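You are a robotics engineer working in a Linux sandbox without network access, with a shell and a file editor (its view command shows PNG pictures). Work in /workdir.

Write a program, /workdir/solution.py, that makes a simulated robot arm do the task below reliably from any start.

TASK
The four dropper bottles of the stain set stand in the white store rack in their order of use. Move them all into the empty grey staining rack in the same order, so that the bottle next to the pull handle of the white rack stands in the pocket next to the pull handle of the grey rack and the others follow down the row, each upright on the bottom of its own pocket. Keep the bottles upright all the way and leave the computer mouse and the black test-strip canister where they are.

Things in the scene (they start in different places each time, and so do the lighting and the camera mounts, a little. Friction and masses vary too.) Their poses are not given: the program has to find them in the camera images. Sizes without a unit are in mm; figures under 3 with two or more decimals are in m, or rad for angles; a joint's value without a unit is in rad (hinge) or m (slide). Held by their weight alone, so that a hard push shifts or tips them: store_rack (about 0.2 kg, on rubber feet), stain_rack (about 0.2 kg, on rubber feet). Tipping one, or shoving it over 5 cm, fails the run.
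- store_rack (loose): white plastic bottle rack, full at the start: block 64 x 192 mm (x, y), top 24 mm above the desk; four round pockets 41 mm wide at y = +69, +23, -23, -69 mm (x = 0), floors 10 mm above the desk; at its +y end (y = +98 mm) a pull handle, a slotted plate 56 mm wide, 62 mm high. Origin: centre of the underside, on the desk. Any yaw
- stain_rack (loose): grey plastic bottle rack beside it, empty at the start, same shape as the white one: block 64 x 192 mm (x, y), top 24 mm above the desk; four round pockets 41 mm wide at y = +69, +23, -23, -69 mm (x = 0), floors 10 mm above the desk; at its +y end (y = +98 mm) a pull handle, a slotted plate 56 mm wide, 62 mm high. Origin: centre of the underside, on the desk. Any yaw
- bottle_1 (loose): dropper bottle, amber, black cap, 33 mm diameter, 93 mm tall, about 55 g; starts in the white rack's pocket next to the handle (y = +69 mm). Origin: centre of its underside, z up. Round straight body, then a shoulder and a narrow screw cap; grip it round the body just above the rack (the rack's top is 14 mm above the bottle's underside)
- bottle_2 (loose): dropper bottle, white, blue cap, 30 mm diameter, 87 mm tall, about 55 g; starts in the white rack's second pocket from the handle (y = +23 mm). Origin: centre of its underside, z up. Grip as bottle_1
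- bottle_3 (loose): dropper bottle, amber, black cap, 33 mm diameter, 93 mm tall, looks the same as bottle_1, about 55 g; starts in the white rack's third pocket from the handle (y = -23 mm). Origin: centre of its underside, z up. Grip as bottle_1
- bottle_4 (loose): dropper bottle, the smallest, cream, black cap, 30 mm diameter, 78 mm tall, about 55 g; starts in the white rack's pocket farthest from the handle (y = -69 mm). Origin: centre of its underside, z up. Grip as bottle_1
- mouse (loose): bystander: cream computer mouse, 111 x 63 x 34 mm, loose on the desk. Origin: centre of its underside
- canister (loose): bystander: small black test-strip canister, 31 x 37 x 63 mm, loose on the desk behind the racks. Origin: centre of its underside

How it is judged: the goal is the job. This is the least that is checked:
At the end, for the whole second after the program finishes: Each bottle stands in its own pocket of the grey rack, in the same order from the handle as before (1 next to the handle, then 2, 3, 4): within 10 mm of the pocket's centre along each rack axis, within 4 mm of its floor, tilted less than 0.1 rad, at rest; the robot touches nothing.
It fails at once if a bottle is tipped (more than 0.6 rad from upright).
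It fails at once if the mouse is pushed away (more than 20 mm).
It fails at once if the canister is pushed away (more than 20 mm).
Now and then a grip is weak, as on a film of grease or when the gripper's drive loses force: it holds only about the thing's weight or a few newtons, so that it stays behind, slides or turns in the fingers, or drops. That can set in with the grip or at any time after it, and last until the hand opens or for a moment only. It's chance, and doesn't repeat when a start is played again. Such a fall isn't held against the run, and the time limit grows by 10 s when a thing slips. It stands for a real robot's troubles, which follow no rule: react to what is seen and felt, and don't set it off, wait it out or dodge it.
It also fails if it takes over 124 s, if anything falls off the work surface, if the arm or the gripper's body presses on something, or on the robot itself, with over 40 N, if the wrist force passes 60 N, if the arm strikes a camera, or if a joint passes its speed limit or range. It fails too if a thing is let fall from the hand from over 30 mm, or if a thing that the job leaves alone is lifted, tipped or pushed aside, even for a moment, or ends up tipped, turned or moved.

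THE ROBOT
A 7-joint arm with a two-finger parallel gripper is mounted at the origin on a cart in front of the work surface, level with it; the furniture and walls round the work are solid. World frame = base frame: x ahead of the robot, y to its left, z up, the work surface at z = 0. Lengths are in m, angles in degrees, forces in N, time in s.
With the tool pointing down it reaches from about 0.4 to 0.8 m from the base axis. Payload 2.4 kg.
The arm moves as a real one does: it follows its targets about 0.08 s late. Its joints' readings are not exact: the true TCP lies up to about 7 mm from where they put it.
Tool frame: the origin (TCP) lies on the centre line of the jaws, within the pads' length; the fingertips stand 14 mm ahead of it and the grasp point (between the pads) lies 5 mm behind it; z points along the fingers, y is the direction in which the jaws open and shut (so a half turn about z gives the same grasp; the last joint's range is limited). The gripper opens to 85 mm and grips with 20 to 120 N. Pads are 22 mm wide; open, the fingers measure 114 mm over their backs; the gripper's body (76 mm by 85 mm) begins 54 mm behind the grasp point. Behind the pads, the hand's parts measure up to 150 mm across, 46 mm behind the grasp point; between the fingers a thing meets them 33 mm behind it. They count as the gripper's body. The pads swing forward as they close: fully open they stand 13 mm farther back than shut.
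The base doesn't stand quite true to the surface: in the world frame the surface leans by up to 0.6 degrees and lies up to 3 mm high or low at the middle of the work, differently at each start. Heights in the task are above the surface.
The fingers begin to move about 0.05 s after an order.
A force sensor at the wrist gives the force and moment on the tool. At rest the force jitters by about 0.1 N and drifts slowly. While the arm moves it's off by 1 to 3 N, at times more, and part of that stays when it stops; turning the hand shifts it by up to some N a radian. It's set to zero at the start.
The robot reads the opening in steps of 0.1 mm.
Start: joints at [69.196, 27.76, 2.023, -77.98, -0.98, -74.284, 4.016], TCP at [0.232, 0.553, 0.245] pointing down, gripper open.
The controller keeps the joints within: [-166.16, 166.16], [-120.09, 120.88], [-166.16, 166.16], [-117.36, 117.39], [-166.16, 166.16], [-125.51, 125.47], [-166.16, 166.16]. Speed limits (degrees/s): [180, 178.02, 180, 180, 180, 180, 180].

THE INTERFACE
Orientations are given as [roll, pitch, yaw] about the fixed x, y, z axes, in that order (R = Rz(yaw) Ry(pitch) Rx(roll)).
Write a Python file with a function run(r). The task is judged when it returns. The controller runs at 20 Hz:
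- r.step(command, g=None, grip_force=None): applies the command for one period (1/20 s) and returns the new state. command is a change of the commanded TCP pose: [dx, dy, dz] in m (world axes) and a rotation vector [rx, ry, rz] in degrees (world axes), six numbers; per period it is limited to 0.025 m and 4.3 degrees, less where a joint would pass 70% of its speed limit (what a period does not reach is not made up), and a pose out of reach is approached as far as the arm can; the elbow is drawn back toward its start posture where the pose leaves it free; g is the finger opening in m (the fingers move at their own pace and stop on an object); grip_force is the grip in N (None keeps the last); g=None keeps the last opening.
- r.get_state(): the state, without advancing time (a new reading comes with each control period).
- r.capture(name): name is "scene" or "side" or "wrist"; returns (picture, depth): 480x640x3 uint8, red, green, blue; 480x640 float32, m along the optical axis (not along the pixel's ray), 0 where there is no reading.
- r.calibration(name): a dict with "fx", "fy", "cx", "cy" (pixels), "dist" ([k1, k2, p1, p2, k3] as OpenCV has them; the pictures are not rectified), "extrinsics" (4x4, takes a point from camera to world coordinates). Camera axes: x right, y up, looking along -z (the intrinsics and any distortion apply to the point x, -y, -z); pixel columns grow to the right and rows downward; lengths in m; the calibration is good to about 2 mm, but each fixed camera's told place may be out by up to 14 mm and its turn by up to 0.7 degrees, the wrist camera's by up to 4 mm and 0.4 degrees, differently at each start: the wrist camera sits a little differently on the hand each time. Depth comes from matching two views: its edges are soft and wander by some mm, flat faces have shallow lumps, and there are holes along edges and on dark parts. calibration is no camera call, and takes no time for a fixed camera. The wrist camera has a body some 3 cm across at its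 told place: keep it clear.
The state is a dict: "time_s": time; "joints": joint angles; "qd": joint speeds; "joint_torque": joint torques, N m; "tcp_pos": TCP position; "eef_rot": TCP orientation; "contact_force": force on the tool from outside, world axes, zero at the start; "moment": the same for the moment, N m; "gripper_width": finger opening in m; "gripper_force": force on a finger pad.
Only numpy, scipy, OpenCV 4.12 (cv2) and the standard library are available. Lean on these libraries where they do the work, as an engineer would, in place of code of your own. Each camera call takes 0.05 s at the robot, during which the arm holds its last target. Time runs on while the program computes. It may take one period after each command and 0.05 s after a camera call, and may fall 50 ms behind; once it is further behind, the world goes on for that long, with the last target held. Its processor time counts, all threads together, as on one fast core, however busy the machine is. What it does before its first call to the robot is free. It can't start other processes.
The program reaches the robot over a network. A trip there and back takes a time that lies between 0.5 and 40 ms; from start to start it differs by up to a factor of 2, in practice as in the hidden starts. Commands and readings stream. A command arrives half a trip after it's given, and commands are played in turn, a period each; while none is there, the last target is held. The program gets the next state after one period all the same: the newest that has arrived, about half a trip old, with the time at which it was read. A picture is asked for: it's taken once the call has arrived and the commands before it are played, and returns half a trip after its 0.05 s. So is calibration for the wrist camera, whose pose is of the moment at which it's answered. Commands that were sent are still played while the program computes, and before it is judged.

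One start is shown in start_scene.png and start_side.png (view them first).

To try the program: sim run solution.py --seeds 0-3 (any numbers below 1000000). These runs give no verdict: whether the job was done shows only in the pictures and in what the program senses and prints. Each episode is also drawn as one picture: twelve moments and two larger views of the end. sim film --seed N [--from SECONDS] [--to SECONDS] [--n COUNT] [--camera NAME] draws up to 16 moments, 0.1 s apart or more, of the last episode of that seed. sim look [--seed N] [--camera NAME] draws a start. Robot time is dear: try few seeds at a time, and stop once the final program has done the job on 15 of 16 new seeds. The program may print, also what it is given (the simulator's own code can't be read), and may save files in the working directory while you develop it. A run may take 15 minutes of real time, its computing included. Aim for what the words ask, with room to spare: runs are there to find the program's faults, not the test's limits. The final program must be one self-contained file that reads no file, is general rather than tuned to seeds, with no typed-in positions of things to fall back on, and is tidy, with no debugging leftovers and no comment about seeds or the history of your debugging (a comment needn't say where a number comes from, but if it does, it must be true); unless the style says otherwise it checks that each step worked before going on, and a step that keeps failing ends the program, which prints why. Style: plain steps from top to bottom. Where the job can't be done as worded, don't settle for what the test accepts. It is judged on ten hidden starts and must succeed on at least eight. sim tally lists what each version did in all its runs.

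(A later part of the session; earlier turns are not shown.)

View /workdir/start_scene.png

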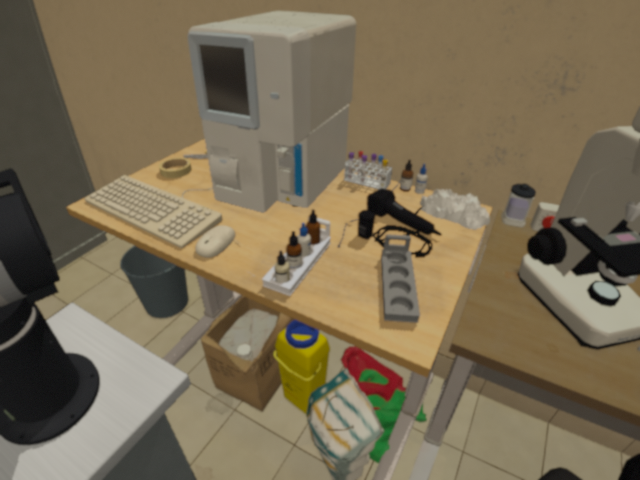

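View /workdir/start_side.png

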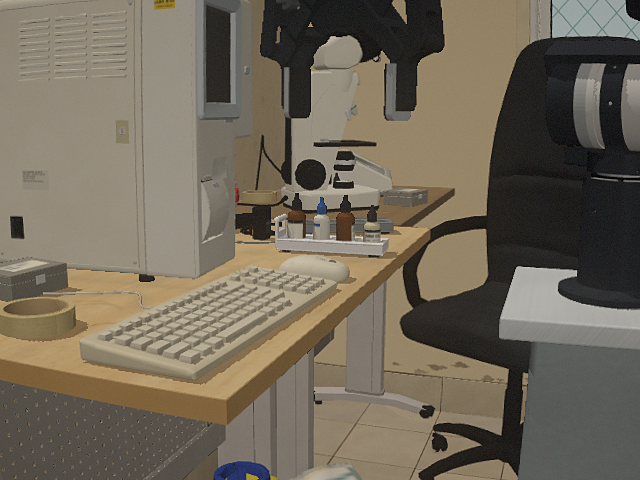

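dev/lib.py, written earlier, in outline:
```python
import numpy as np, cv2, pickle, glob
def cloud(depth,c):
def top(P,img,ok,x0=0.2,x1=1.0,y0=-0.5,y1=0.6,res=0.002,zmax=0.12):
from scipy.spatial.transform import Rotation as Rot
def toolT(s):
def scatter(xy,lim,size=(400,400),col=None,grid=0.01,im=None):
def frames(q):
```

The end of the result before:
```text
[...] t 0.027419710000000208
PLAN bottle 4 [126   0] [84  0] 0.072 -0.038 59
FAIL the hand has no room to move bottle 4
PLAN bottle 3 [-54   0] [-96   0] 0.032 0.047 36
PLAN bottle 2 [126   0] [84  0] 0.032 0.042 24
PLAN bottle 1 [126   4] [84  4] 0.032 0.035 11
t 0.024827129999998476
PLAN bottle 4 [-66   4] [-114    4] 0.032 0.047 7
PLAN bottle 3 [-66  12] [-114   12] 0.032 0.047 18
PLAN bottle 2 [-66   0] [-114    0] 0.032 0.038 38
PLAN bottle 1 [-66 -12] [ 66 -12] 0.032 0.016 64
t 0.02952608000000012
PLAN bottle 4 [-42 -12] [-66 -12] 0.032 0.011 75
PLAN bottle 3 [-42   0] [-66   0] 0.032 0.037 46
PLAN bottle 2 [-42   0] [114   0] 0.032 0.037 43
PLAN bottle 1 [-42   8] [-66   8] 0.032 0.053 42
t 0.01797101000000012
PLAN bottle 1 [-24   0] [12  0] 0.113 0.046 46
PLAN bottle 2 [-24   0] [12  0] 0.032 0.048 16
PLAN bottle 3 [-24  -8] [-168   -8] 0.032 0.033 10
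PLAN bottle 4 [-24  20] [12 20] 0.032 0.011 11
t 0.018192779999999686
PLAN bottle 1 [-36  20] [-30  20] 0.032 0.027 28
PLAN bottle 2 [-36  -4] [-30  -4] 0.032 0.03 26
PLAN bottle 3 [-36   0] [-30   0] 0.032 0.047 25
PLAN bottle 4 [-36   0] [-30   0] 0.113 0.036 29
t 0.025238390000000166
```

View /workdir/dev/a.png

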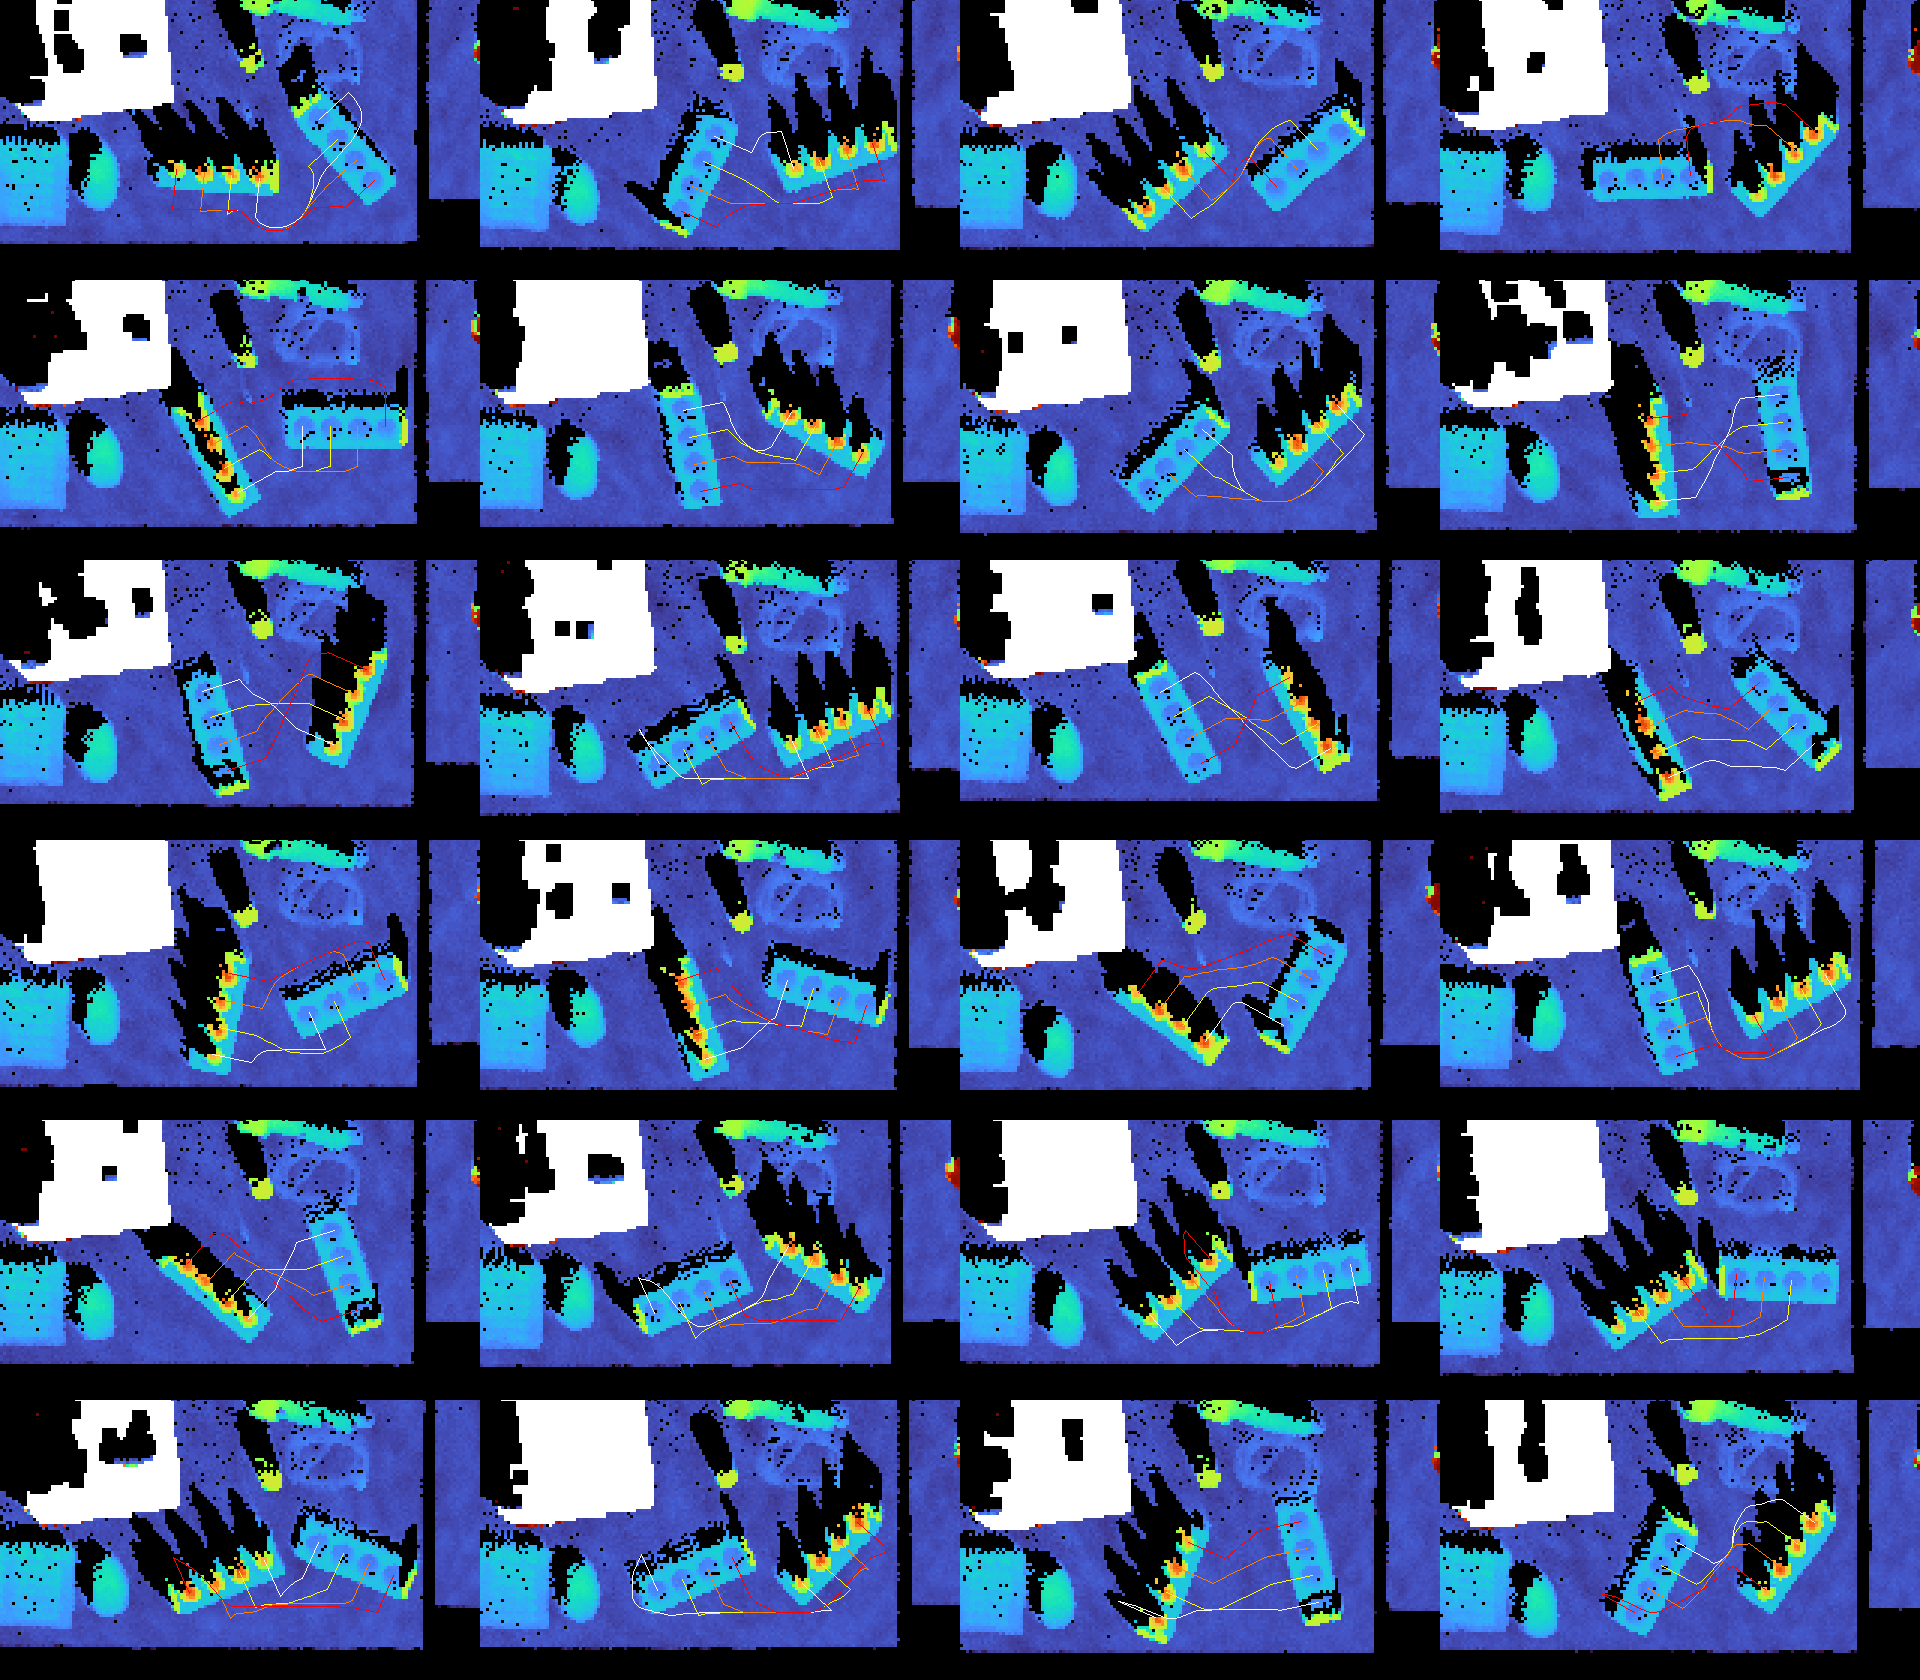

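```bash
cd /workdir/dev; cat > ik.py <<'E'
from lib import *
from scipy.optimize import least_squares
logs=[pickle.load(open('p2.pkl','rb'))[1],pickle.load(open(sorted(glob.glob('p1_*.pkl'))[0],'rb'))[1]]
def jac(q):
    F,t=frames(q);ax=np.array([R[:,2 if i%2==0 else 1]*SG[i] for i,(R,p) in enumerate(F)]);P=np.array([p for R,p in F])
    return np.vstack([np.cross(ax,t-P).T,ax.T]),t,F[-1][0]@np.diag([-1,-1,1])
for k in (0,0.002,0.005,0.01,0.02):
  out=[]
  for log in logs:
    q0=log[0][1]['joints'].copy();q=q0.copy();E=[]
    for c,s in log:
        J,t,R=jac(q);T=toolT(s);e=np.r_[T[:3,3]-t,Rot.from_matrix(T[:3,:3]@R.T).as_rotvec()]
        Ji=np.linalg.pinv(J);q=q+np.degrees(Ji@e)+k*(np.eye(7)-Ji@J)@(q0-q);E.append(q-s['joints'])
    out.append(np.abs(E).max(0))
  print(k,out)
E
python3 ik.py
```

```text
0 [array([14.4252, 10.1681, 19.0957,  4.0367, 15.6011,  6.6673, 12.1648]), array([19.1808, 13.7085, 30.2851,  6.6632, 22.9733,  6.0213, 16.8818])]
0.002 [array([14.3326,  9.8639, 18.92  ,  4.0608, 15.0984,  6.4814, 11.7699]), array([18.3916, 12.9359, 28.848 ,  6.3178, 21.7775,  5.6078, 16.0404])]
0.005 [array([14.4061,  9.4909, 19.05  ,  4.1551, 14.5064,  6.2502, 11.3051]), array([17.441 , 11.9964, 27.1253,  5.9277, 20.3278,  5.1126, 15.0099])]
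0.01 [array([14.7954,  9.036 , 19.6545,  4.3589, 13.8293,  5.9515, 10.7738]), array([16.3138, 10.8664, 25.0913,  5.4986, 18.5735,  4.5254, 13.7635])]
0.02 [array([15.6603,  8.5097, 20.9557,  4.6872, 13.1335,  5.5676, 10.2283]), array([15.1091,  9.5943, 22.8984,  5.1009, 16.5934,  3.8716, 12.3501])]
```

```bash
cd /workdir/dev; cat > ik2.py <<'E'
exec(open('ik.py').read().split('for k in')[0])
D=[]
for log in logs:
    q0=log[0][1]['joints'].copy()
    for (c,a),(c2,b) in zip(log[:-1],log[1:]):
        if b['time_s']-a['time_s']>0.06: continue
        q=(a['joints']+b['joints'])/2;J,_,_=jac(q);n=np.linalg.svd(J)[2][-1];n*=np.sign(n[2])
        D.append((q,b['joints']-a['joints'],n,q0-q))
for d in D[::7]: print(d[0].round(0),d[1].round(2),'null',round(d[1]@d[2],3),'pull',round(d[3]@d[2],1))
q,dq,n,e=map(np.array,zip(*D))
A=np.c_[(n*dq)[:,1:],-n*e];x,*_=np.linalg.lstsq(A,-(n*dq)[:,0],rcond=None);print(x,np.std(A@x+(n*dq)[:,0]),np.std((n*dq).sum(1)))
E
python3 ik2.py
```

```text
[ 69.  28.   2. -78.  -1. -74.   4.] [-0. -0. -0. -0.  0. -0. -0.] null -0.0 pull 0.0
[ 68.  26.   0. -82.  -0. -73.   4.] [-0.33 -0.58 -0.48 -1.04  0.21  0.48  0.04] null 0.015 pull -0.0
[ 65.  21.  -4. -91.   2. -68.   4.] [-0.68 -0.7  -0.76 -1.34  0.25  0.62 -0.1 ] null 0.057 pull -0.5
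[ 59.  17.  -9. -98.   3. -65.   3.] [-0.96 -0.37 -0.71 -0.86  0.18  0.46 -0.33] null 0.123 pull -1.4
[  52.   16.  -13. -102.    4.  -62.    0.] [-0.76 -0.03 -0.35 -0.27  0.11  0.22 -0.31] null 0.142 pull -2.6
[  49.   16.  -14. -103.    4.  -61.   -1.] [-0.14 -0.    0.   -0.1   0.    0.16 -0.  ] null 0.1 pull -3.5
[  45.   18.  -16. -107.    6.  -56.   -1.] [-1.05  0.6  -0.54 -0.79  0.48  1.29 -0.23] null 0.052 pull -4.0
[  36.   24.  -19. -111.   11.  -47.   -4.] [-1.34  0.97 -0.23 -0.25  0.7   1.06 -0.49] null -0.034 pull -2.5
[  31.   28.  -20. -112.   13.  -43.   -6.] [-0.01  0.    0.    0.    0.03  0.03 -0.02] null -0.016 pull -1.3
[  31.   27.  -20. -112.   13.  -43.   -6.] [ 0.    0.   -0.01  0.05  0.06 -0.03  0.16] null 0.018 pull -1.3
[  30.   27.  -22. -109.   15.  -48.   -0.] [-0.32  0.   -0.48  0.55  0.55 -1.13  1.54] null -0.002 pull -1.6
[  27.   27.  -26. -105.   20.  -57.   14.] [-0.67 -0.   -0.52  0.67  0.67 -1.39  2.31] null 0.231 pull -2.3
[  21.   27.  -28. -101.   24.  -65.   30.] [-0.74 -0.12 -0.14  0.39  0.38 -0.87  2.  ] null 0.597 pull -4.9
[  17.   26.  -27. -100.   25.  -69.   39.] [-0.42 -0.17  0.39  0.   -0.04 -0.1   0.58] null 0.681 pull -9.6
[  14.   25.  -25. -101.   24.  -68.   44.] [-0.55 -0.14  0.02 -0.24  0.19  0.33  1.09] null 0.623 pull -15.1
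[  10.   24.  -27. -103.   27.  -64.   55.] [-0.59 -0.07 -0.43 -0.33  0.57  0.63  1.95] null 0.49 pull -19.2
[   7.   24.  -30. -105.   32.  -59.   70.] [-0.36 -0.   -0.57 -0.27  0.58  0.74  2.22] null 0.365 pull -21.8
[   5.   24.  -34. -106.   35.  -55.   83.] [-0.12  0.09 -0.38 -0.12  0.32  0.52  1.6 ] null 0.249 pull -23.6
[   4.   25.  -35. -107.   36.  -53.   90.] [-0.08 -0.   -0.   -0.03 -0.    0.08  0.22] null 0.126 pull -25.0
[   4.   24.  -34. -107.   35.  -52.   91.] [-0.02 -0.01  0.01 -0.   -0.04 -0.    0.  ] null 0.036 pull -26.9
[   1.   24.  -34. -106.   30.  -54.   85.] [-0.7  -0.2  -0.03  0.18 -1.29 -0.45 -1.75] null 0.247 pull -28.4
[  -5.   22.  -34. -105.   19.  -56.   68.] [-1.05 -0.3  -0.06  0.11 -1.73 -0.03 -2.89] null 0.298 pull -30.1
[ -13.   20.  -35. -105.    9.  -54.   48.] [-0.95 -0.26 -0.   -0.   -1.09  0.48 -2.37] null 0.232 pull -31.9
[ -17.   18.  -34. -105.    5.  -52.   39.] [-0.23 -0.06  0.17 -0.05 -0.13  0.12 -0.35] null 0.195 pull -33.8
[ -25.   21.  -28. -108.    8.  -47.   23.] [-2.04  0.99  1.59 -0.68  0.91  1.24 -4.27] null 0.057 pull -36.0
[ -39.   30.  -16. -111.   12.  -39.   -6.] [-1.38  1.13  1.26 -0.12  0.09  0.76 -2.79] null -0.016 pull -33.6
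[ -42.   33.  -13. -111.   12.  -37.  -12.] [ 0.01 -0.03  0.   -0.    0.    0.01 -0.01] null -0.005 pull -31.6
[ -41.   32.  -14. -111.   12.  -38.  -12.] [ 0.21 -0.65 -0.25  0.13 -0.26 -0.89  0.21] null 0.012 pull -32.5
[ -39.   23.  -16. -108.    8.  -50.   -9.] [ 0.37 -1.42 -0.36  0.8  -0.56 -2.12  0.48] null 0.004 pull -41.9
[ -38.   17.  -17. -103.    6.  -61.   -7.] [-0.01 -0.32  0.03  0.3  -0.18 -0.57  0.15] null 0.114 pull -48.7
[ -39.   17.  -15. -103.    5.  -61.   -9.] [-0.1   0.13  0.47  0.05 -0.11  0.1  -0.9 ] null 0.189 pull -50.4
[ -39.   18.  -11. -102.    4.  -60.  -19.] [-0.07  0.31  0.79  0.21 -0.21  0.14 -1.92] null 0.125 pull -50.7
[ -40.   21.   -5. -100.    2.  -60.  -35.] [-0.07  0.5   0.96  0.42 -0.35  0.11 -2.53] null 0.033 pull -49.0
[-40.  25.   2. -96.  -1. -59. -54.] [-0.04  0.61  0.9   0.58 -0.46  0.   -2.6 ] null -0.093 pull -45.1
[-40.  29.   8. -92.  -4. -59. -70.] [-0.    0.56  0.65  0.59 -0.43 -0.09 -2.13] null -0.192 pull -39.9
[-40.  32.  11. -88.  -6. -60. -82.] [ 0.07  0.34  0.25  0.39 -0.2  -0.09 -1.2 ] null -0.257 pull -35.2
[-39.  34.  11. -87.  -7. -60. -87.] [ 0.14  0.01 -0.19  0.05  0.09 -0.01 -0.12] null -0.282 pull -32.3
[ 69.  28.   2. -78.  -1. -74.   4.] [-0.   -0.03 -0.   -0.05  0.    0.01 -0.  ] null 0.011 pull -0.0
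[ 68.  25.  -0. -83.   0. -73.   4.] [-0.36 -0.79 -0.58 -1.18  0.25  0.4   0.09] null 0.024 pull -0.1
[ 64.  18.  -5. -92.   2. -70.   5.] [-0.71 -0.9  -0.84 -1.27  0.2   0.35 -0.02] null 0.076 pull -0.6
[ 58.  13. -11. -99.   3. -68.   4.] [-0.89 -0.49 -0.7  -0.65  0.07  0.14 -0.26] null 0.143 pull -1.7
[  53.   11.  -14. -102.    3.  -68.    2.] [-0.49 -0.1  -0.19 -0.14  0.01  0.03 -0.15] null 0.171 pull -3.1
[  51.   11.  -15. -102.    3.  -67.    2.] [-0.44 -0.25 -0.28 -0.33 -0.    0.06  0.13] null 0.178 pull -4.3
[  45.    9.  -20. -105.    3.  -67.    3.] [-1.18 -0.19 -0.94 -0.27  0.06  0.05  0.  ] null 0.139 pull -5.6
[  36.    9.  -26. -105.    4.  -67.    2.] [-1.35  0.32 -0.67  0.25  0.25  0.   -0.27] null 0.186 pull -6.4
[  29.   11.  -28. -104.    5.  -67.    0.] [-0.32  0.03  0.09  0.05  0.   -0.02 -0.05] null 0.231 pull -7.4
[  24.   12.  -27. -103.    6.  -67.   -5.] [-1.54  0.51 -0.03  0.37  0.27  0.07 -1.68] null 0.35 pull -8.8
[  9.  18. -27. -98.   9. -66. -20.] [-2.4   1.    0.3   1.    0.37 -0.01 -2.1 ] null 0.487 pull -7.8
[ -6.  24. -24. -90.  10. -68. -31.] [-1.63  0.75  0.52  0.96  0.07 -0.19 -1.01] null 0.506 pull -6.3
[-12.  27. -21. -87.  10. -68. -34.] [-0.22 -0.06  0.35 -0.   -0.19 -0.    0.09] null 0.457 pull -8.5
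[-14.  26. -18. -87.   8. -68. -33.] [-0.11 -0.03  0.13 -0.06 -0.11  0.04  0.3 ] null 0.284 pull -13.7
[-13.  26. -18. -89.   8. -67. -24.] [ 0.27 -0.   -0.08 -0.25  0.02  0.26  2.23] null 0.47 pull -17.1
[-10.  26. -20. -91.   9. -65.  -3.] [ 0.57  0.12 -0.38 -0.35  0.25  0.39  3.51] null 0.433 pull -19.6
[ -6.  27. -22. -93.  11. -62.  23.] [ 0.6   0.17 -0.39 -0.33  0.3   0.4   3.66] null 0.492 pull -22.1
[ -3.  28. -24. -95.  13. -59.  45.] [ 0.37  0.12 -0.18 -0.24  0.18  0.29  2.69] null 0.537 pull -25.4
[ -1.  28. -25. -97.  14. -58.  58.] [-0.01 -0.    0.17 -0.12 -0.05  0.11  0.91] null 0.461 pull -29.3
[ -3.  28. -22. -97.  12. -58.  61.] [-0.23 -0.12  0.32 -0.07 -0.21  0.03  0.16] null 0.49 pull -33.5
[ -5.  27. -19. -97.  10. -57.  58.] [-0.69 -0.08  0.57  0.   -0.32  0.   -1.34] null 0.429 pull -37.6
[-12.  27. -14. -97.   8. -58.  42.] [-1.21  0.    0.85  0.22 -0.44 -0.08 -3.2 ] null 0.312 pull -40.8
[-21.  27.  -8. -94.   4. -58.  16.] [-1.32  0.15  0.91  0.38 -0.47 -0.16 -3.94] null 0.178 pull -42.8
[-30.  29.  -2. -92.   1. -60. -10.] [-1.03  0.21  0.73  0.41 -0.4  -0.19 -3.37] null 0.052 pull -43.4
[-35.  30.   2. -89.  -1. -61. -28.] [-0.48  0.14  0.34  0.25 -0.2  -0.12 -1.73] null -0.033 pull -42.9
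[-36.  30.   3. -88.  -1. -61. -34.] [ 0.01  0.02 -0.    0.02  0.   -0.02 -0.04] null -0.022 pull -42.2
[-36.  31.   2. -88.  -1. -61. -34.] [ 0.02  0.01 -0.04  0.01  0.02 -0.   -0.01] null -0.053 pull -41.5
[-36.  31.   2. -88.  -1. -61. -34.] [ 0.02  0.01 -0.03  0.01  0.02 -0.   -0.01] null -0.043 pull -41.1
[-36.  31.   2. -88.  -1. -61. -34.] [ 0.02  0.01 -0.03  0.01  0.01  0.   -0.01] null -0.042 pull -40.7
[-36.  31.   2. -88.  -1. -61. -34.] [ 0.02  0.   -0.02  0.01  0.01 -0.   -0.01] null -0.032 pull -40.4
[-36.  31.   1. -88.  -1. -61. -34.] [ 0.01  0.01 -0.02  0.01  0.01  0.   -0.01] null -0.032 pull -40.1
[-36.  31.   1. -88.  -1. -61. -34.] [ 0.01  0.   -0.02  0.    0.01  0.   -0.01] null -0.024 pull -39.9
[-36.  31.   2. -88.  -1. -61. -37.] [-0.13 -0.06  0.26 -0.11 -0.14 -0.   -1.19] null -0.032 pull -39.5
[-37.  30.   4. -89.  -2. -61. -51.] [-0.3  -0.17  0.54 -0.24 -0.29  0.05 -2.7 ] null -0.11 pull -40.3
[-40.  29.   9. -91.  -5. -61. -73.] [-0.34 -0.18  0.6  -0.28 -0.3   0.06 -3.35] null -0.222 pull -41.0
[-42.  27.  12. -93.  -6. -60. -95.] [-0.23 -0.13  0.42 -0.21 -0.19  0.04 -2.93] null -0.325 pull -40.5
[ -43.   27.   14.  -94.   -7.  -60. -112.] [-0.01 -0.04  0.06 -0.07 -0.02  0.02 -1.57] null -0.379 pull -38.9
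[ -42.   27.   13.  -94.   -7.  -60. -117.] [ 0.2   0.   -0.28  0.    0.13  0.01 -0.12] null -0.38 pull -36.5
[ 1.0362  0.856   0.7674  0.8257  0.78    0.8844  0.0011  0.0956  0.0251 -0.0322  0.0308  0.2432 -0.001 ] 0.06929096881151608 0.24131116942741276
```

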